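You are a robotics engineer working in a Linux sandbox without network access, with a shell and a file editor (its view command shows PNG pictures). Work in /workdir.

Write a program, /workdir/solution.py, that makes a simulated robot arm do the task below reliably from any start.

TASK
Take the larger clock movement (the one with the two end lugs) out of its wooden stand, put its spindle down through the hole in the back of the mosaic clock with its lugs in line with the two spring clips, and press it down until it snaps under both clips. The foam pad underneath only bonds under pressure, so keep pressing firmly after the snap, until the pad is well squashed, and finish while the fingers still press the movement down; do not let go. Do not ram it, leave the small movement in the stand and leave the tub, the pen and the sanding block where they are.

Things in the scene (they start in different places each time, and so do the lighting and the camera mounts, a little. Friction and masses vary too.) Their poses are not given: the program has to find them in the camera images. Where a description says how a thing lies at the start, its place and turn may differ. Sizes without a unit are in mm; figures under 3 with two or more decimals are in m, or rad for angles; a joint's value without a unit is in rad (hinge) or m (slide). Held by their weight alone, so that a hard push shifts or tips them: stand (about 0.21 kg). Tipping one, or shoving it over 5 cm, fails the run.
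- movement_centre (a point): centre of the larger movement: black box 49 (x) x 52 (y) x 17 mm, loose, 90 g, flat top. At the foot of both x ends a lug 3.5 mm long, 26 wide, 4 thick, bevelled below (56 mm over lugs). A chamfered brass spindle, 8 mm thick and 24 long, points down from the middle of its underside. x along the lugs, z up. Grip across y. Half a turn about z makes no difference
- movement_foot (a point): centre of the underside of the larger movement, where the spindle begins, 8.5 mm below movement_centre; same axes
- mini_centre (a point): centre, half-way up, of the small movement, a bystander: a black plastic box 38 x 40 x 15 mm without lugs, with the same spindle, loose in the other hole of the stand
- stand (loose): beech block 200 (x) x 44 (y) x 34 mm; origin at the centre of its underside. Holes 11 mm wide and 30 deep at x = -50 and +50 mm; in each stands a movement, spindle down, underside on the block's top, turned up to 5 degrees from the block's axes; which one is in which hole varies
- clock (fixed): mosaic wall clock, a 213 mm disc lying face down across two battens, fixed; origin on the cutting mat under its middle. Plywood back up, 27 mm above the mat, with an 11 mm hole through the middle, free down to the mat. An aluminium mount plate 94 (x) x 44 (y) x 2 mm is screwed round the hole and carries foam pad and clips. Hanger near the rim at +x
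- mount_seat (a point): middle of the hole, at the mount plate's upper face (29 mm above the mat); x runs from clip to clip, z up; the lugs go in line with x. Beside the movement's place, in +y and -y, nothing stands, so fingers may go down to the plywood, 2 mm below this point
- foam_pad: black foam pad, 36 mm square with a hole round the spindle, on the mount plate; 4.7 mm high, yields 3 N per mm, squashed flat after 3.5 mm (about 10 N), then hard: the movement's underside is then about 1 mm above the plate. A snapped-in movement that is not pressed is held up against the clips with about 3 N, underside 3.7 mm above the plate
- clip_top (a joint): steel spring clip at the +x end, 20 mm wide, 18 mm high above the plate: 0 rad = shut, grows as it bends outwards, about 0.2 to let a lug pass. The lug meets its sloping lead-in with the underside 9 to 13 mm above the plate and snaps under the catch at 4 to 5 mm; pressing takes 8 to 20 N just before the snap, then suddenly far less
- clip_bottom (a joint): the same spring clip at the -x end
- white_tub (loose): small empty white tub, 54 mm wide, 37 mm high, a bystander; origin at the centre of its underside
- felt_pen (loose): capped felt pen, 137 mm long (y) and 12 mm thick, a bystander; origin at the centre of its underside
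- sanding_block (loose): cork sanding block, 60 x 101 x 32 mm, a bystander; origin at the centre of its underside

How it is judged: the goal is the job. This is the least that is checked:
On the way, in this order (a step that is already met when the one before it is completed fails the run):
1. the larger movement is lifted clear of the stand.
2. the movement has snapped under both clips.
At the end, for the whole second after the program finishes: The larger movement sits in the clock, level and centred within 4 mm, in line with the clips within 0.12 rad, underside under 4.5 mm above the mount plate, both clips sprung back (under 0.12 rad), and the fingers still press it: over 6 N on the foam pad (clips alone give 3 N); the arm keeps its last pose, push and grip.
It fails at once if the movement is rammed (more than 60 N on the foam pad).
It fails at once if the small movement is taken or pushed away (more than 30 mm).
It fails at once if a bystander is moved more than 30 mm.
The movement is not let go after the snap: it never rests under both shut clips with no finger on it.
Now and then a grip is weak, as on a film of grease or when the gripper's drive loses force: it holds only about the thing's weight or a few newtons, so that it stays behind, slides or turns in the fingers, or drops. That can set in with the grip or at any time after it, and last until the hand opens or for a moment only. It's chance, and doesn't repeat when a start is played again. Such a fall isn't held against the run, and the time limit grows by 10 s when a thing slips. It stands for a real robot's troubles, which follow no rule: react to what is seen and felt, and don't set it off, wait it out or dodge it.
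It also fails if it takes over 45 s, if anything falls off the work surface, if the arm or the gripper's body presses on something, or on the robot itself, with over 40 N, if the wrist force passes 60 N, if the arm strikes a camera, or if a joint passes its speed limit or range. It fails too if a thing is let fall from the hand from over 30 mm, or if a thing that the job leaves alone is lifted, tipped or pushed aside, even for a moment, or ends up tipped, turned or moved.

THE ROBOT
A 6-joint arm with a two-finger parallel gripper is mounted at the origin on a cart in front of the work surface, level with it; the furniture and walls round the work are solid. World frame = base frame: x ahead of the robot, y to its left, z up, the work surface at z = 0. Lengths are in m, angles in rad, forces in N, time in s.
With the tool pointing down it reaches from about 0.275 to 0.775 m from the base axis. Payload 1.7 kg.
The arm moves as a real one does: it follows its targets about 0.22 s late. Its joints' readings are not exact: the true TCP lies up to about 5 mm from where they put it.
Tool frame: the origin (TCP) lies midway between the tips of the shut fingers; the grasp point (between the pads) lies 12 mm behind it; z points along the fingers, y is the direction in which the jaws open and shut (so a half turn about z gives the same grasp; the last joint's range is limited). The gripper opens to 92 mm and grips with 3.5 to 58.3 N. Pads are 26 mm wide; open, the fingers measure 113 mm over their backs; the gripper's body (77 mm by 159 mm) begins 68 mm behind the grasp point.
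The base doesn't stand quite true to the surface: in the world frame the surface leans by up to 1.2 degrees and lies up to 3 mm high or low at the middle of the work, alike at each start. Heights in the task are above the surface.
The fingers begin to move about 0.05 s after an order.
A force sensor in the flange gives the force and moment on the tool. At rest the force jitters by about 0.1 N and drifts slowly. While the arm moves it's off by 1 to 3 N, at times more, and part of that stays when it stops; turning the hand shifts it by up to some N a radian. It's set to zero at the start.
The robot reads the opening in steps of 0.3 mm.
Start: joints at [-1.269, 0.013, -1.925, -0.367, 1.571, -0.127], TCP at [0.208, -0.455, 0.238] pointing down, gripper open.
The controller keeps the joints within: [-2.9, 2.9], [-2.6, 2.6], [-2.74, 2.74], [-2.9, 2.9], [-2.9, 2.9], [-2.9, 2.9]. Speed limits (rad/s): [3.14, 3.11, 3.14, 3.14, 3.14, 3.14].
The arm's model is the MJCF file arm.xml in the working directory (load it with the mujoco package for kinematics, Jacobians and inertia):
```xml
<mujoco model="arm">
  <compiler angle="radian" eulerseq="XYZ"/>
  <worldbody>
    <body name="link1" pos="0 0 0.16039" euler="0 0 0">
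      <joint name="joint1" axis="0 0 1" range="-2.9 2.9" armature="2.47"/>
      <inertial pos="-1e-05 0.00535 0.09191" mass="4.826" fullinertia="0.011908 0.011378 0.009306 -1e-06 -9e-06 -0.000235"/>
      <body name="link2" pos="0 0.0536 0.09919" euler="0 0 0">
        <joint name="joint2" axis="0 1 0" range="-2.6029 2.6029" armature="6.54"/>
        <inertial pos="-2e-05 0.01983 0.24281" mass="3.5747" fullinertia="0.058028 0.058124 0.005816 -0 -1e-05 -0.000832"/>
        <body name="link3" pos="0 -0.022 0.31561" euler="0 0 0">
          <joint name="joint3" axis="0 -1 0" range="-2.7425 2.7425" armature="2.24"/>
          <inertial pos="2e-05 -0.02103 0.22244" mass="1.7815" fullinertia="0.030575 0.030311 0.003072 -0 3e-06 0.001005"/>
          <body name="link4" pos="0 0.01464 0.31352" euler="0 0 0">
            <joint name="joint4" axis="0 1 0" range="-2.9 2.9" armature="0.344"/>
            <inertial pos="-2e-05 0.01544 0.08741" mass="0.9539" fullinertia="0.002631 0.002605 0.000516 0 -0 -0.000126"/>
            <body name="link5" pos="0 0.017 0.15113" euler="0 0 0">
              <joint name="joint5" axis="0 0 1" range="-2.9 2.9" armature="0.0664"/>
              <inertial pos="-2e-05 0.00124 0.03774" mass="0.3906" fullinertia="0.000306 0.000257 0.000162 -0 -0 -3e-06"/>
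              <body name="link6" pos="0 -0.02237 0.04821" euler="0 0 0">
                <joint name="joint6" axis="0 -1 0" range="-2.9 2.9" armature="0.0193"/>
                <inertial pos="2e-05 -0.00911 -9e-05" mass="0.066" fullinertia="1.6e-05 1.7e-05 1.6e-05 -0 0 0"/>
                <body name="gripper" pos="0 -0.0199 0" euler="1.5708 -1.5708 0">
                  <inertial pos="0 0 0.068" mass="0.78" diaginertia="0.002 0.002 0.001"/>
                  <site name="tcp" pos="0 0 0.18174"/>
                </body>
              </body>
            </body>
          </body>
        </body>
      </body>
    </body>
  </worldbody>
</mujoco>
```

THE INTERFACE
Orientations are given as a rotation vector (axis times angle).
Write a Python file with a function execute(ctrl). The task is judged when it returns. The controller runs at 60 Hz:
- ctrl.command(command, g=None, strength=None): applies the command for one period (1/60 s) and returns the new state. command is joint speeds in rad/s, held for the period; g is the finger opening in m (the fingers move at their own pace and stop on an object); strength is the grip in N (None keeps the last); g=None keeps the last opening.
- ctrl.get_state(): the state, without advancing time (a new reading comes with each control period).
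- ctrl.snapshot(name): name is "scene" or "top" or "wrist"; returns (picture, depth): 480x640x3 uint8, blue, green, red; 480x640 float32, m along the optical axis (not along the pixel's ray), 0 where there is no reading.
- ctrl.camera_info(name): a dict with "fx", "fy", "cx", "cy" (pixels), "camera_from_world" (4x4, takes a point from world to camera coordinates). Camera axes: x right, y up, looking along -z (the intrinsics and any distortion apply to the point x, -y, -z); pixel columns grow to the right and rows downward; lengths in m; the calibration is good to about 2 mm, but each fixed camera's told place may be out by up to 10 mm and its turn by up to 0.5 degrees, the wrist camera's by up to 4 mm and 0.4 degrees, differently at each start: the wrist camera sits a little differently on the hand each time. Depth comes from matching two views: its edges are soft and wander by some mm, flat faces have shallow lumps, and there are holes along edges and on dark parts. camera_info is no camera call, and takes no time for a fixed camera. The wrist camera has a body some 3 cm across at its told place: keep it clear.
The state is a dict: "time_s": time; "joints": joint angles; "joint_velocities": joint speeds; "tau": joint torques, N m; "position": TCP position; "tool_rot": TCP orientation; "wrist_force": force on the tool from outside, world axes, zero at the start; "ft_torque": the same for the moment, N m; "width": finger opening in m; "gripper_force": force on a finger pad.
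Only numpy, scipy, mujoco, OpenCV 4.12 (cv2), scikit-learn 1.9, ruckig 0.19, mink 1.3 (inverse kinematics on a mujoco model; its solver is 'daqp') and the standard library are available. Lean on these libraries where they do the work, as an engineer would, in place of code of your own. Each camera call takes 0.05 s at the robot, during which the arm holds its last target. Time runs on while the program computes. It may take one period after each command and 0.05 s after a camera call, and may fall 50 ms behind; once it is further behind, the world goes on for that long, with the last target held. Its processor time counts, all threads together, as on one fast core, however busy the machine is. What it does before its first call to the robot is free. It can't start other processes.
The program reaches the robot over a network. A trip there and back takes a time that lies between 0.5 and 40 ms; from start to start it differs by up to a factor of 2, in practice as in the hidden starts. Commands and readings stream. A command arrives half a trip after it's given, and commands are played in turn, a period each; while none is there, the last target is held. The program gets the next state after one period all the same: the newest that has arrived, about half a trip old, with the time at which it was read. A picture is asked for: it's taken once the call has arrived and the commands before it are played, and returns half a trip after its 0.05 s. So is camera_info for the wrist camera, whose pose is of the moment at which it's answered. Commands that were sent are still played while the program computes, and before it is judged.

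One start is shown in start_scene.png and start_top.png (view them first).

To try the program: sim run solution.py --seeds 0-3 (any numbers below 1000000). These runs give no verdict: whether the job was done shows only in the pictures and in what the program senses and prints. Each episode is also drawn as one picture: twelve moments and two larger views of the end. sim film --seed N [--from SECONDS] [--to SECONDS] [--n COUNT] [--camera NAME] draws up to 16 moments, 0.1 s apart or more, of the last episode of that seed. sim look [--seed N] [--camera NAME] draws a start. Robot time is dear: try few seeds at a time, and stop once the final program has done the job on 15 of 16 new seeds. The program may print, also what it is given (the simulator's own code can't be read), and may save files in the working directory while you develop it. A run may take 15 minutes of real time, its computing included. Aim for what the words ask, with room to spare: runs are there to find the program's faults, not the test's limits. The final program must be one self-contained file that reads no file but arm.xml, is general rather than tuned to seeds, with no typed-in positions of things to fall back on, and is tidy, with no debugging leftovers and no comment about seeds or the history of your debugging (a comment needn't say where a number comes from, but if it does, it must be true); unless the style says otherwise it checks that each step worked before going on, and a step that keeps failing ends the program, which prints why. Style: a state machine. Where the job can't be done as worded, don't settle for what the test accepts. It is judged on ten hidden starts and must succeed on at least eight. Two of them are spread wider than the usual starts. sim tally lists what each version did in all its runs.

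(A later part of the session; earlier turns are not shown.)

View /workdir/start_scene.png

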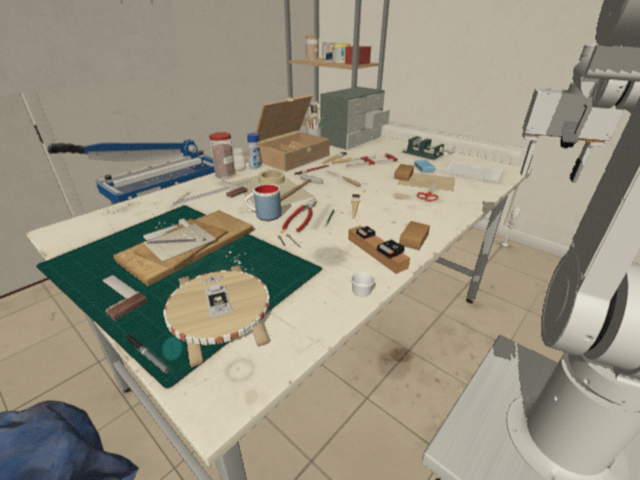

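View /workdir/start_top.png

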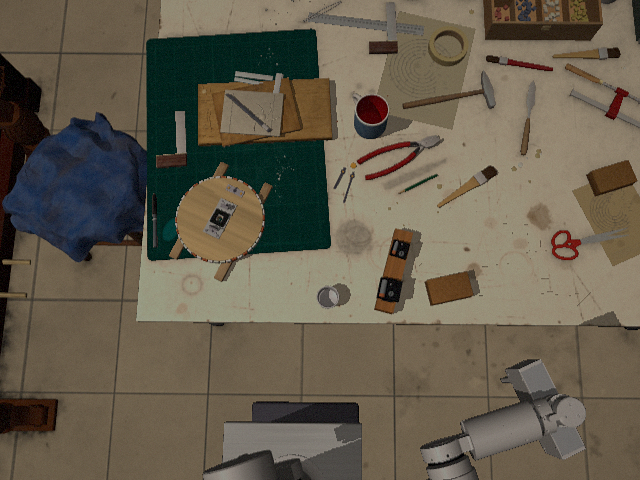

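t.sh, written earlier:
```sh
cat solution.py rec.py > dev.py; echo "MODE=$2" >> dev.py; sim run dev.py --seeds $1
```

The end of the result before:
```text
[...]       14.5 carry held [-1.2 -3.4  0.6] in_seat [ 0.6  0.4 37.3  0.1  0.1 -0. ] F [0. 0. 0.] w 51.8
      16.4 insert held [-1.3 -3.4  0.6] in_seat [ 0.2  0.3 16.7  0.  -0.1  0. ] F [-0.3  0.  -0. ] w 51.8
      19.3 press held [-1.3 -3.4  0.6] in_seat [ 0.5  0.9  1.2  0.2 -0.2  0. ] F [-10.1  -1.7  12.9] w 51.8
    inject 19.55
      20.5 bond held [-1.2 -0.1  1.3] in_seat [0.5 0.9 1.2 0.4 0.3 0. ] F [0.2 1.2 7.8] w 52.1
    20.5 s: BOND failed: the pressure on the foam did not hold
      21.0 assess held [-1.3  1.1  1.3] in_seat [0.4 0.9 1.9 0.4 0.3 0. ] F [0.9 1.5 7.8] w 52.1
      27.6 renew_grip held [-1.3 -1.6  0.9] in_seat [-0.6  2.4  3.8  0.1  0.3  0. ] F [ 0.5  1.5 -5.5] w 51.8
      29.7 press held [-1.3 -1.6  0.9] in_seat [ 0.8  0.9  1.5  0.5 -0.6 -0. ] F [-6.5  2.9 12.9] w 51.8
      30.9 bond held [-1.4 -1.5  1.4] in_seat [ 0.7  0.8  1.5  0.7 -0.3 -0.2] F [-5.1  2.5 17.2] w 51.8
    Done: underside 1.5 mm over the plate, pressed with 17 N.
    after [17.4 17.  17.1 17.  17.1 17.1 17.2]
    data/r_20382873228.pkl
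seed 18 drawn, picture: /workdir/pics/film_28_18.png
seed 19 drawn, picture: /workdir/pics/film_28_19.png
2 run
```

```bash
cd /workdir; python3 - <<'E'
import pickle
for f in('20392159688','20382873228','20035928846'):
    d=pickle.load(open(f'data/r_{f}.pkl','rb'));L=[l[0] for l in d['log'] if l[0]['time_s']>19]
    print(min((s['gripper_force'],s['time_s']) for s in L))
E
bash t.sh 20 "('drop','lift',.35)"; cat solution.py
```

```text
(2.2746580839157104, 23.3083)
(1.0834312811493874, 26.8083)
(2.273525968194008, 21.4583)
seed 20: ran (30.32 s, 1.07 s of it while the program computed)
  peaks (forces smoothed over 0.04 s; joint_speed as a share of its limit): {'wrist_N': 17.83, 'joint_speed': 0.43}
  printed:
      10.0 grasp held [-0.3 -3.8  0.3] in_seat [ -93.9 -367.1    1.6   -0.2    0.4   16.3] F [-0.2  0.2  1. ] w 51.8
    inject 10.3833
      11.2 lift held [-0.3 -3.8  0.3] in_seat [ -94.3 -366.4   54.5   -0.1    0.5   16.3] F [-0.3 -0.2 -0.5] w 0.3
    11.2 s: LIFT failed: the movement has slipped out of the fingers
      14.8 relocate foot [ 503.4 -215.2   32.     0.1   -0.5   17.5] F [ 0.1  0.3 -0.1] w 72.1
      17.7 grasp held [-0.4 -2.7  0.8] in_seat [ -95.4 -366.     1.5   -0.2    0.7   16.1] F [-0.4  0.5  1.1] w 51.8
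      19.0 lift held [-0.4 -2.7  0.6] in_seat [ -95.8 -365.3   54.7   -0.1    0.6   16.1] F [ 0.2  0.6 -1.4] w 51.8
      21.9 carry held [-0.5 -2.6  0.6] in_seat [ 0.5  0.1 36.9  0.  -0.1 -0. ] F [0. 0. 0.] w 51.8
      23.8 insert held [-0.4 -2.6  0.8] in_seat [ 0.4  0.  16.6  0.   0.1  0. ] F [ 0.  -0.  -0.5] w 51.8
      26.5 press held [-0.4 -2.6  0.8] in_seat [ 0.9  0.2  1.8  0.  -0.2  0. ] F [-8.8 -1.7 13.2] w 51.8
      27.7 bond held [-0.4 -2.6  1. ] in_seat [ 0.9  0.2  1.9  0.1 -0.4  0. ] F [-2.3 -0.2 13.6] w 51.8
    Done: underside 1.9 mm over the plate, pressed with 14 N.
    after [13.7 16.5 16.6 16.5 16.6 16.7 16.5]
    data/r_20597427508.pkl
seed 20 drawn, picture: /workdir/pics/film_29_20.png
1 run
"""Fit the larger clock movement into the mosaic clock and keep it pressed down.

The top camera finds the clock and the stand roughly; the wrist camera, checked
against the fingers, measures the mount, the movement and how it lies in the
hand; the wrist force guards the insertion and governs the press. The states
and their order are in `Job`.

Frames are 4x4 matrices. The movement's frame ("foot") is at the centre of its
underside, the mount's ("seat") at the middle of the hole; both have z up and
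x along the lugs or clips. Units are m, rad, N and s.
"""
from collections import Counter
from enum import Enum, auto

import cv2
import mink
import mujoco
import numpy as np
import ruckig
from numpy.linalg import inv, norm
from scipy import ndimage, optimize
from scipy.spatial.transform import Rotation
from sklearn.cluster import DBSCAN
from sklearn.linear_model import RANSACRegressor

# The things.
BODY = np.array([0.049, 0.052, 0.017])
LUG_WIDTH = 0.026
SPINDLE_LENGTH = 0.024
STAND = np.array([0.200, 0.044, 0.034])
STAND_HOLE_X = 0.050
CLOCK_RADIUS = 0.1065
CLOCK_HEIGHT = 0.029
PLATE_THICKNESS = 0.002
FOAM = np.array([0.036, 0.036, 0.0047])
CLIP_HEIGHT = 0.018

# The robot.
DT = 1 / 60
JOINT_SPEED = 2.2
JOINT_MARGIN = 0.1
FINGER_FLANK_X = 0.011      # the fingers' side that faces the wrist camera, in the tool frame
PAD_HEEL_Z = -0.0515        # the rear end of the finger pads, in the tool frame

# Vision.
CLUSTER_CELL = 0.002
EDGE_OFFSETS = np.linspace(-0.005, 0.005, 101)      # where an edge is sought, about its expected place
PLAIN_EDGE = 0.1

# The grip.
GRIP_FORCE = 55.0
APPROACH_OPENING = 0.072
EMPTY_OPENING = 0.044       # fingers closer than this do not hold the larger movement
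TIP_HEIGHT = 0.003          # fingertips over the movement's underside
FALLEN_TIP_HEIGHT = 0.0085  # the same for a fallen movement, whose lugs may face the fingers
FALLEN_PITCH = 0.26         # the hand leans this much less than a fallen movement does
UPRIGHT_TILT = 0.35

# Heights of the movement's underside over the mount plate.
CARRY_HEIGHT = 0.056
HOVER_HEIGHT = 0.036
THREADED_HEIGHT = 0.016     # spindle in the hole, lugs still over the clips
CATCH_HEIGHT = 0.007        # below this the clips may have caught the lugs
SQUASHED_HEIGHT = 0.003

# Forces.
BUMP_FORCE = 7.0
SNAP_FORCE = 28.0
BOND_FORCE = 20.0
FIRM_FORCE = 13.0           # more than it takes to squash the foam flat
LEAN_FORCE = 5.5
BOND_TIME = 1.0
ADMITTANCE = 0.0004         # speed of the tool's target per N of force error
FORCE_DEADBAND = 1.0
PUSH_SPEED = 0.008
MAX_LEAD = 0.013            # how far the target may run ahead of the tool while pushing

# Retries.
MAX_FAILURES = 5
AIM_OFFSETS = (0, 0.0015, -0.0015, 0.003, -0.003)   # along the pads, where the grip does not centre


class StepFailed(Exception):
    """A step's own check found that it did not work."""


class MovementLost(StepFailed):
    """The movement is no longer in the hand."""


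# ---------------------------------------------------------------- geometry

def pose(position=(0, 0, 0), rotvec=(0, 0, 0)):
    frame = np.eye(4)
    frame[:3, :3] = Rotation.from_rotvec(rotvec).as_matrix()
    frame[:3, 3] = position
    return frame


def shift(x=0.0, y=0.0, z=0.0):
    return pose((x, y, z))


def turn(x=0.0, y=0.0, z=0.0):
    return pose(rotvec=(x, y, z))


DOWN = turn(x=np.pi)        # between a frame with z up and a tool that points down


def rotvec_of(frame):
    return Rotation.from_matrix(frame[:3, :3]).as_rotvec()


def tilt_of(frame):
    return np.arccos(np.clip(frame[2, 2], -1, 1))


def apply(frame, points):
    return points @ frame[:3, :3].T + frame[:3, 3]


def facing_out(frame):
    """The frame or its half turn about z, whichever has x pointing away from the base."""
    return frame if frame[:2, 0] @ frame[:2, 3] >= 0 else frame @ turn(z=np.pi)


def fit_plane(frame, points, bands):
    """Lift and lean the frame's xy plane onto the points, in ever narrower bands round it."""
    for band in bands:
        local = apply(inv(frame), points)
        near = local[abs(local[:, 2]) < band]
        if len(near) < 60:
            raise StepFailed("no flat face where one was expected")
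        a, b, c = np.linalg.lstsq(np.c_[near[:, :2], np.ones(len(near))], near[:, 2], rcond=None)[0]
        frame = frame @ pose((0, 0, c), (np.arctan(b), -np.arctan(a), 0))
    return frame


def clusters(points):
    """Connected groups of the points, thinned to one for each cell in x and y, largest group first."""
    if not len(points):
        return []
    points = points[np.unique(np.round(points[:, :2] / CLUSTER_CELL), axis=0, return_index=True)[1]]
    labels = DBSCAN(eps=2 * CLUSTER_CELL, min_samples=5).fit_predict(points)
    return sorted((points[labels == k] for k in range(labels.max() + 1)), key=len, reverse=True)


def largest_flat(points, tolerance, axes):
    """A frame on the plane that holds most of the points, which may slope along the given axes."""
    centre = np.median(points, axis=0)
    places, heights = (points - centre)[:, axes], points[:, 2]
    rough = RANSACRegressor(residual_threshold=tolerance, max_trials=20 * len(axes), stop_probability=1,
                            random_state=0).fit(places, heights).estimator_
    fine = optimize.least_squares(lambda p: places @ p[:-1] + p[-1] - heights, [*rough.coef_, rough.intercept_],
                                  loss="arctan", f_scale=tolerance, x_scale="jac", max_nfev=20).x
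    normal = np.array([0.0, 0.0, 1.0])
    normal[axes] = -fine[:-1]
    return pose((*centre[:2], fine[-1]), Rotation.align_vectors(normal, [0, 0, 1])[0].as_rotvec())


# ------------------------------------------------------------------ vision

class View:
    """A picture with depth, and the pose of the camera that took it."""

    def __init__(self, snapshot, info, camera):
        self.picture, self.depth = snapshot
        self.focal = np.array([info["fx"], -info["fy"]])
        self.centre = np.array([info["cx"], info["cy"]])
        self.camera = camera

    def cloud(self, stride=1, mask=True):
        rows, columns = np.multiply(np.nonzero(((self.depth > 0) & mask)[::stride, ::stride]), stride)
        rays = np.c_[(np.c_[columns, rows] - self.centre) / self.focal, -np.ones(len(rows))]
        return apply(self.camera, rays * self.depth[rows, columns, None])

    def colours(self, grid):
        """The picture sampled at a 2-D grid of points in space."""
        local = apply(inv(self.camera), grid)
        pixels = self.centre - self.focal * local[..., :2] / local[..., 2:]
        return cv2.remap(self.picture, pixels.astype(np.float32), None, cv2.INTER_LINEAR).astype(float)


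def camera_offset(view, width):
    """How far a wrist view, in the tool frame, misplaces the open fingers."""
    x, y, z = view.cloud().T
    along_pad = (abs(z + 0.027) < 0.015) & (abs(x) < 0.02)
    faces = [along_pad & (abs(x) < 0.005) & (abs(y - side * width / 2) < 0.007) for side in (1, -1)]
    if min(face.sum() for face in faces) < 30:
        raise StepFailed("the wrist camera does not see both finger pads")
    left, right = (np.median(y[face]) for face in faces)
    dy = (left + right) / 2
    behind_face = abs(y - dy) - (left - right) / 2
    dx = np.median(x[along_pad & (abs(behind_face - 0.0045) < 0.002)]) - FINGER_FLANK_X
    heel = (abs(behind_face - 0.0014) < 0.0006) & (abs(x - dx) < 0.009) & (abs(z - PAD_HEEL_Z) < 0.007)
    if heel.sum() < 10:
        raise StepFailed("the wrist camera does not see the ends of the finger pads")
    return np.array([dx, dy, np.median(z[heel]) - PAD_HEEL_Z])


def survey_bench(view):
    """Rough frames of the clock and the stand on the bench, from their shapes in a height map."""
    cell, margin = 0.004, 32
    points = view.cloud()
    points = points[(abs(points[:, 2]) < 0.1) & (points[:, 0] > 0.2) & (norm(points[:, :2], axis=1) < 0.92)]
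    bench = fit_plane(shift(z=np.median(points[:, 2])), points[::10], (0.02, 0.01, 0.006, 0.005))
    x, y, z = apply(inv(bench), points).T
    edges = np.arange(0.2, 0.92, cell), np.arange(-0.9, 0.9, cell)
    total, count = (ndimage.gaussian_filter(np.histogram2d(x, y, edges, weights=w)[0], 1) for w in (z, None))
    heights = np.pad(np.clip(total / (count + 1e-6), 0, 0.07), margin).astype(np.float32)
    u, v = np.mgrid[-margin:margin + 1, -margin:margin + 1] * cell

    def match(shape, window, yaw):
        cost = cv2.matchTemplate(heights, ndimage.gaussian_filter(shape, 1).astype(np.float32),
                                 cv2.TM_SQDIFF, mask=window.astype(np.float32))
        i, j = np.unravel_index(cost.argmin(), cost.shape)
        place = (edges[0][i] + cell / 2, edges[1][j] + cell / 2, 0)
        return np.sqrt(cost[i, j] / window.sum()), bench @ pose(place, (0, 0, yaw))

    def match_stand(yaw):
        along, across = abs(u * np.cos(yaw) + v * np.sin(yaw)), abs(v * np.cos(yaw) - u * np.sin(yaw))
        profile = STAND[2] * (along < STAND[0] / 2) + 0.014 * (abs(along - STAND_HOLE_X) < 0.022)
        return match(profile * (across < STAND[1] / 2), (along < 0.115) & (across < 0.04), yaw)

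    radius = np.hypot(u, v)
    clock_misfit, clock = match(CLOCK_HEIGHT * (radius < CLOCK_RADIUS), radius < CLOCK_RADIUS + 0.02, 0)
    stand_misfit, stand = min(map(match_stand, np.radians(np.arange(-90, 90, 10))), key=lambda m: m[0])
    if max(clock_misfit, stand_misfit) > 0.014:
        raise StepFailed("the top camera does not show both the clock and the stand")
    return clock, facing_out(stand)


def find_edges(view, top, size, axis, skip):
    """How plainly a black box's + and - ends along an axis show, and how far each is from its place.

    A width `skip` in the middle of each edge is left out. Ratios of brightness
    and of colour are used, which shadows change little.
    """
    stations = np.linspace(skip / 2 + 0.001, size[1 - axis] / 2 - 0.002, 12)
    eye = apply(inv(top), view.camera[:3, 3])
    strengths = []
    for side in (1, -1):
        grid = np.zeros((2 * len(stations), len(EDGE_OFFSETS), 3))
        grid[..., axis] = side * size[axis] / 2 + EDGE_OFFSETS
        grid[..., 1 - axis] = np.r_[stations, -stations][:, None]
        if side * eye[axis] > size[axis] / 2:       # this end's wall shows, so its lower edge is the outline
            grid[..., 2] = -size[2]
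        colours = view.colours(apply(top, grid))
        bright = colours.max(axis=2) + 30
        not_black = np.log(bright) + 2 * np.ptp(colours, axis=2) / bright
        inside = np.median(not_black[:, side * EDGE_OFFSETS < -0.003])
        not_black = np.minimum(not_black, inside + 1)       # mutes edges in the background
        slope = side * ndimage.gaussian_filter1d(not_black, 4, axis=1, order=1)
        strengths.append(np.sqrt(np.maximum(slope, 0)).mean(axis=0))
    pair = ndimage.gaussian_filter1d(strengths, 7, axis=1).prod(axis=0).argmax()
    strengths = np.where(abs(EDGE_OFFSETS - EDGE_OFFSETS[pair]) < 0.002, strengths, 0)
    return np.sqrt(strengths.max(axis=1).prod()), EDGE_OFFSETS[strengths.argmax(axis=1)]


def fit_outline(view, base, size, lug_width=0.0):
    """Shift and turn the frame under a black box, within its plane, onto the box's outline."""
    def attempt(yaw):
        top = base @ shift(z=size[2]) @ turn(z=yaw)
        strengths, offsets = zip(*(find_edges(view, top, size, axis, lug_width) for axis in (0, 1)))
        return strengths, top @ shift(*np.mean(offsets, axis=1), -size[2])

    for span in (0.15, 0.03):
        strengths, base = max(map(attempt, np.linspace(-span, span, 13)), key=lambda a: sum(a[0]))
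    if min(strengths) < PLAIN_EDGE:
        raise StepFailed("no black outline of the expected size")
    return base


def locate_seat(view, guess):
    """The seat, from the plywood's plane and the two clips that stand above it."""
    points = view.cloud(2)
    local = apply(inv(guess), points)
    radius = norm(local[:, :2], axis=1)
    ring = (radius > 0.054) & (radius < 0.09) & (abs(local[:, 2]) < 0.025)
    if not ring.any():
        raise StepFailed("the clock's back is not in view")
    plywood = fit_plane(guess @ shift(z=np.median(local[ring, 2])), points[ring], (0.005, 0.002, 0.0015))
    plate = plywood @ shift(z=PLATE_THICKNESS)
    local = apply(inv(plate), points[radius < 0.065])
    clips = clusters(local[abs(local[:, 2] - CLIP_HEIGHT) < 0.008, :2])[:2]
    if len(clips) < 2:
        raise StepFailed("the two clips are not in view")
    first, second = (clip.mean(axis=0) for clip in clips)
    if not 0.05 < norm(first - second) < 0.075:
        raise StepFailed("what stands on the clock is not a pair of clips")
    return facing_out(plate @ shift(*(first + second) / 2) @ turn(z=np.arctan2(*(first - second)[::-1])))


def locate_in_stand(view, stand):
    """The foot of the larger of the two boxes on the stand."""
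    points = view.cloud(2)
    local = apply(inv(stand), points)
    around = (abs(local) < (0.14, 0.08, 0.025)).all(axis=1)
    if not around.any():
        raise StepFailed("the bench round the stand is not in view")
    bench = fit_plane(stand @ shift(z=np.median(local[around, 2])), points[around], (0.005, 0.002, 0.0015))
    top = bench @ shift(z=STAND[2])
    local = apply(inv(top), view.cloud())
    boxes = clusters(local[(abs(local - (0, 0, 0.016)) < (0.11, 0.055, 0.008)).all(axis=1), :2])[:2]
    if len(boxes) < 2:
        raise StepFailed("the stand does not hold two movements")
    rectangles = sorted((cv2.minAreaRect(box.astype(np.float32)) for box in boxes), key=lambda r: sum(r[1]))
< truncated lines 331-484 >
...False if `stop` cut that short."""
        trail = []
        for _ in range(round(1.2 / DT)):
            self.step(self.target)
            if stop():
                return False
            trail.append(self.state["position"])
            if len(trail) > 15 and norm(trail[-1] - trail[-7]) < 0.0003:
                break
        return True

    def feel_to(self, goal, speed):
        """Move to a pose and come to rest there, or back off and return False on touching something."""
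        start = self.target
        if self.move(goal, speed, self.bumped) and self.settle(self.bumped):
            return True
        self.move(start)
        return False

    def push(self, frame, force, opening=None):
        """One period of yielding or advancing so as to exert a force, given in a frame's axes."""
        axes = frame[:3, :3]
        error = force + self.force @ axes
        error -= np.clip(error, -FORCE_DEADBAND, FORCE_DEADBAND)
        velocity = axes @ np.clip(ADMITTANCE * error, -PUSH_SPEED, PUSH_SPEED)
        target, position = self.target.copy(), self.state["position"]
        target[:3, 3] = np.clip(target[:3, 3] + velocity * DT, position - MAX_LEAD, position + MAX_LEAD)
        self.step(target, opening)

    def set_fingers(self, opening):
        """Move the fingers and wait until they stop."""
        widths = []
        while len(widths) < 15 or (np.ptp(widths[-7:]) > 0.0004 and len(widths) < 90):
            self.step(opening=opening)
            widths.append(self.width)

    def look_in_hand(self):
        """A wrist view in the tool frame."""
        view = View(self.ctrl.snapshot("wrist"), self.camera_info, self.camera_in_tool)
        self.state = self.ctrl.get_state()
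        return view

    def look_from(self, tool):
        """A wrist view in the world frame, taken at rest at a tool pose."""
        self.move(tool)
        self.settle()
        view = self.look_in_hand()
        view.camera = self.tool @ view.camera
        return view

    def look_at(self, frame, tip_height):
        """A wrist view from square above a frame, with the fingertips this high over it."""
        return self.look_from(frame @ shift(z=tip_height) @ DOWN @ shift(*-self.camera_in_tool[:2, 3]))

    def calibrate_camera(self):
        """Correct the wrist camera's told place by where it sees the open fingers."""
        self.camera_in_tool = shift(*-camera_offset(self.look_in_hand(), self.width)) @ self.camera_in_tool


# ------------------------------------------------------- the state machine

def turned_for_grip(foot, lug_axis):
    """The foot's quarter turn with y level if it has fallen over, else with x along its lugs."""
    choices = [facing_out(foot @ turn(z=yaw)) for yaw in (0, np.pi / 2)]
    if tilt_of(foot) > UPRIGHT_TILT:
        return min(choices, key=lambda choice: abs(choice[2, 1]))
    return max(choices, key=lambda choice: abs(choice[:3, 0] @ lug_axis))


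def grip_on(foot):
    """The tool's pose in the foot's frame for gripping across its y."""
    if tilt_of(foot) > UPRIGHT_TILT:
        return shift(z=FALLEN_TIP_HEIGHT) @ turn(y=np.copysign(FALLEN_PITCH, foot[2, 0])) @ DOWN
    return shift(z=TIP_HEIGHT) @ DOWN


class State(Enum):
    SURVEY = auto()
    FIND_SEAT = auto()
    FIND_MOVEMENT = auto()
    GRASP = auto()
    LIFT = auto()
    CARRY = auto()
    INSERT = auto()
    PRESS = auto()
    BOND = auto()
    ASSESS = auto()
    RELOCATE = auto()
    RENEW_GRIP = auto()
    DONE = auto()


class Job:
    """Each state's method does its step, checks it, and returns the next state or raises StepFailed."""

    def __init__(self, ctrl):
        self.ctrl = ctrl
        self.arm = Arm(ctrl)
        self.clock = self.stand = self.seat = None
        self.foot = None        # where the movement was last known to be
        self.held = None        # its frame in the tool frame, with y across the jaws
        self.crosswise = False  # whether the jaws hold its lug ends, as they may after a fall
        self.failures = Counter()
        self.states = {         # state: (its method, the state that follows a failure)
            State.SURVEY: (self.survey, State.SURVEY),
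            State.FIND_SEAT: (self.find_seat, State.FIND_SEAT),
            State.FIND_MOVEMENT: (self.find_movement, State.FIND_MOVEMENT),
            State.GRASP: (self.grasp, State.RELOCATE),
            State.LIFT: (self.lift, State.LIFT),
            State.CARRY: (self.carry, State.CARRY),
            State.INSERT: (self.insert, State.INSERT),
            State.PRESS: (self.press, State.ASSESS),
            State.BOND: (self.bond, State.ASSESS),
            State.ASSESS: (self.assess, State.ASSESS),
            State.RELOCATE: (self.relocate, State.RELOCATE),
            State.RENEW_GRIP: (self.renew_grip, State.ASSESS),
        }

    def run(self):
        state = State.SURVEY
        while state is not State.DONE:
            method, fallback = self.states[state]
            try:
                state = method()
            except StepFailed as failure:
                print(f"{self.arm.state['time_s']:.1f} s: {state.name} failed: {failure}")
                self.failures[state] += 1
                if self.failures[state] >= MAX_FAILURES:
                    print(f"Stopping, the job is not done: {state.name} keeps failing.")
                    return
                state = State.RELOCATE if isinstance(failure, MovementLost) else fallback
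        print(f"Done: underside {1000 * self.in_seat[2, 3]:.1f} mm over the plate, "
              f"pressed with {self.pressing:.0f} N.")

    @property
    def in_seat(self):
        """The held movement's frame in the seat's."""
        return inv(self.seat) @ self.arm.tool @ self.held

    @property
    def tip_height(self):
        return (inv(self.seat) @ self.arm.tool)[2, 3]

    @property
    def pressing(self):
        return self.arm.force @ self.seat[:3, 2]

    def over_seat(self, height):
        """The tool pose that holds the movement in line with the seat, its underside this high."""
        seat = self.seat
        if self.crosswise:
            heading = self.foot[:2, 0] + seat[:2, 3] / norm(seat[:2, 3])
            seat = seat @ turn(z=np.copysign(np.pi / 2, heading @ seat[:2, 1]))
        return seat @ shift(z=height) @ inv(self.held)

    def threaded(self):
        """Whether the spindle's tip is down in the clock's hole."""
        tip = apply(self.in_seat, np.array([0, 0, -SPINDLE_LENGTH]))
        return tip[2] < -0.003 and norm(tip[:2]) < 0.007

    def ready_to_press(self):
        """Whether the movement is in the hole, in line with the clips, and gripped square and deep."""
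        in_line = abs(self.in_seat[0, 1]) < 0.2 and not self.crosswise
        well_held = tilt_of(DOWN @ self.held) < 0.1 and 0 < self.held[2, 3] < BODY[2] / 2
        return self.threaded() and in_line and well_held

    def hand_empty(self):
        return self.arm.width < EMPTY_OPENING

    def check_held(self):
        """See that the movement is still in the hand, and measure how it lies there."""
        self.foot = self.arm.tool @ self.held
        if self.hand_empty():
            raise MovementLost("the movement has slipped out of the fingers")
        try:
            self.held = locate_held(self.arm.look_in_hand(), BODY[[1, 0, 2]] if self.crosswise else BODY)
        except StepFailed as unseen:
            if self.arm.state["gripper_force"] < GRIP_FORCE / 20:
                raise MovementLost("the movement is neither seen nor felt in the hand") from unseen
            raise
        self.foot = self.arm.tool @ self.held

    def check_grip(self):
        if self.hand_empty() or self.arm.width > BODY[1] + 0.002:
            raise StepFailed(f"the fingers closed to {1000 * self.arm.width:.0f} mm")
        if self.arm.state["gripper_force"] < GRIP_FORCE / 2:
            raise StepFailed("the fingers grip too weakly")

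    def press_down(self, force):
        """One period of pressing, as long as the fingertips stay clear of the plywood."""
        self.arm.push(self.seat, (0, 0, -force))
        if self.tip_height < -0.0003:
            raise StepFailed("the fingers slid down the movement")

    def survey(self):
        info = self.ctrl.camera_info("top")
        self.clock, self.stand = survey_bench(View(self.ctrl.snapshot("top"), info, inv(info["camera_from_world"])))
        self.arm.calibrate_camera()
        return State.FIND_SEAT

    def find_seat(self):
        seat = self.clock @ shift(z=CLOCK_HEIGHT)
        for tip_height in (0.09, 0.045):
            view = self.arm.look_at(seat, tip_height)
            seat = locate_seat(view, seat)
        self.seat = fit_outline(view, seat, FOAM)
        return State.FIND_MOVEMENT

    def find_movement(self):
        foot = locate_in_stand(self.arm.look_at(self.stand @ shift(x=0.025), 0.14), self.stand)
        self.foot = fit_outline(self.arm.look_at(foot, 0.052), foot, BODY, LUG_WIDTH)
        return State.GRASP

    def grasp(self):
        arm, grip = self.arm, grip_on(self.foot)
        arm.step(opening=APPROACH_OPENING)
        arm.move(self.foot @ grip @ shift(z=-0.03))
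        arm.settle()
        arm.tare()
        if not arm.feel_to(self.foot @ grip, 0.04):
            raise StepFailed("the open fingers touched something")
        arm.tare()
        arm.set_fingers(0)
        self.check_grip()
        self.held = inv(grip)
        self.crosswise = arm.width < BODY[0] + 0.001
        self.check_held()
        return State.PRESS if self.ready_to_press() else State.LIFT

    def lift(self):
        arm, start = self.arm, self.arm.target
        rise = max(CARRY_HEIGHT - self.in_seat[2, 3], 0.04) * self.seat[:3, 2]
        if not arm.move(shift(*rise) @ start, 0.1, lambda: norm(arm.force) > 2 * BUMP_FORCE):
            arm.move(start)
            raise StepFailed("the movement is caught on something")
        arm.settle()
        self.check_held()
        return State.CARRY

    def carry(self):
        if self.arm.move(self.over_seat(CARRY_HEIGHT), 0.25, self.hand_empty):
            self.arm.move(self.over_seat(HOVER_HEIGHT), 0.06, self.hand_empty)
            self.arm.settle(self.hand_empty)
        self.check_held()
        self.arm.tare()
        return State.INSERT

    def insert(self):
        aim = shift(x=AIM_OFFSETS[self.failures[State.INSERT]])
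        self.arm.move(self.over_seat(HOVER_HEIGHT) @ aim, 0.06)
        arrived = self.arm.feel_to(self.over_seat(THREADED_HEIGHT) @ aim, 0.015)
        if not arrived:
            self.arm.settle()
        self.check_held()
        if not (arrived and self.threaded()):
            raise StepFailed("the spindle did not go into the hole")
        # With a poor grip, the movement is set down on the clips' lead-ins and gripped afresh.
        return State.PRESS if self.ready_to_press() else State.RELOCATE

    def press(self):
        self.arm.move(self.over_seat(self.in_seat[2, 3] - 0.0015), 0.03)
        self.arm.settle()
        for _ in range(round(5 / DT)):
            self.press_down(SNAP_FORCE if self.in_seat[2, 3] > SQUASHED_HEIGHT else BOND_FORCE)
            if self.in_seat[2, 3] < SQUASHED_HEIGHT and self.pressing > FIRM_FORCE:
                return State.BOND
        raise StepFailed("the movement does not go down past the clips")

    def bond(self):
        for _ in range(round(BOND_TIME / DT)):
            self.press_down(BOND_FORCE)
        self.check_held()
        for _ in range(round(0.1 / DT)):
            self.press_down(BOND_FORCE)
        foot = self.in_seat
        if foot[2, 3] > SQUASHED_HEIGHT or norm(foot[:2, 3]) > 0.0035 or norm(rotvec_of(foot)) > 0.08:
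            raise StepFailed("the movement does not sit flat and centred on the foam")
        if self.pressing < FIRM_FORCE:
            raise StepFailed("the pressure on the foam did not hold")
        return State.DONE

    def assess(self):
        """After a failed press: ease off, and see whether the movement may still be let go."""
        for _ in range(round(0.4 / DT)):
            self.arm.push(self.seat, (0, 0, 0))
        self.check_held()
        if self.in_seat[2, 3] > CATCH_HEIGHT:
            return State.RELOCATE
        return State.PRESS if self.held[2, 3] > -0.0005 else State.RENEW_GRIP

    def relocate(self):
        """Open the hand and find the movement where it rests: in the stand, in the clock, or fallen."""
        arm = self.arm
        arm.set_fingers(APPROACH_OPENING)
        arm.move(shift(z=0.04) @ arm.target, 0.2)
        x, y, _ = apply(inv(self.seat), self.foot[:3, 3])
        spot = self.seat @ shift(x + 0.015, y, -CLOCK_HEIGHT)
        lug_axis = self.foot[:3, 1 if self.crosswise else 0]
        view = arm.look_at(spot, 0.115 + 0.02 * self.failures[State.RELOCATE])
        foot = turned_for_grip(locate_loose(view, spot), lug_axis)
        if tilt_of(foot) > UPRIGHT_TILT:
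            view = arm.look_from(foot @ grip_on(foot) @ shift(z=-0.08))
        else:
            view = arm.look_at(foot, 0.06)
        foot = turned_for_grip(locate_loose(view, spot), lug_axis)
        on_bench = inv(spot) @ foot
        if tilt_of(on_bench) < 0.09:    # as good as level, for all that the small top face can tell
            foot = spot @ pose(on_bench[:3, 3], (0, 0, np.arctan2(on_bench[1, 0], on_bench[0, 0])))
        self.foot = fit_outline(view, foot, BODY, LUG_WIDTH)
        self.crosswise = False
        return State.GRASP

    def renew_grip(self):
        """Open the hand and grip a snapped-in movement afresh, with one finger leaning on it throughout.

        The arm slides sideways, up and back, while the quicker fingers keep the lean even. The hand
        closes while pushing down, since a pull would lift the lugs out from under the clips.
        """
        arm = self.arm
        opening = arm.width - 0.002
        stages = ((1, 15.0, lambda: opening > BODY[1] + 0.013),
                  (0, 15.0, lambda: self.tip_height > FOAM[2] + 0.001),
                  (-1, -LEAN_FORCE, lambda: opening < BODY[1] - 0.002))
        for way, climb, finished in stages:
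            for _ in range(round(4 / DT)):
                if finished():
                    break
                lean = -arm.force @ self.seat[:3, 1]
                opening += way * np.clip(0.007 + 0.004 * way * (lean - LEAN_FORCE), 0, 0.03) * DT
                centring = -5000 * apply(inv(self.seat), arm.state["position"])[0]
                upward = climb if arm.width > BODY[1] + 0.001 else min(climb, -2.0)
                arm.push(self.seat, (centring, LEAN_FORCE + 12 * way, upward), opening)
        if arm.width > BODY[1] + 0.002:
            raise StepFailed("the hand did not close again")
        for _ in range(round(0.3 / DT)):
            arm.push(self.seat, (0, 0, -FIRM_FORCE), opening=0)
        self.check_grip()
        self.check_held()
        return State.PRESS


def execute(ctrl):
    cv2.setNumThreads(1)
    Job(ctrl).run()
```

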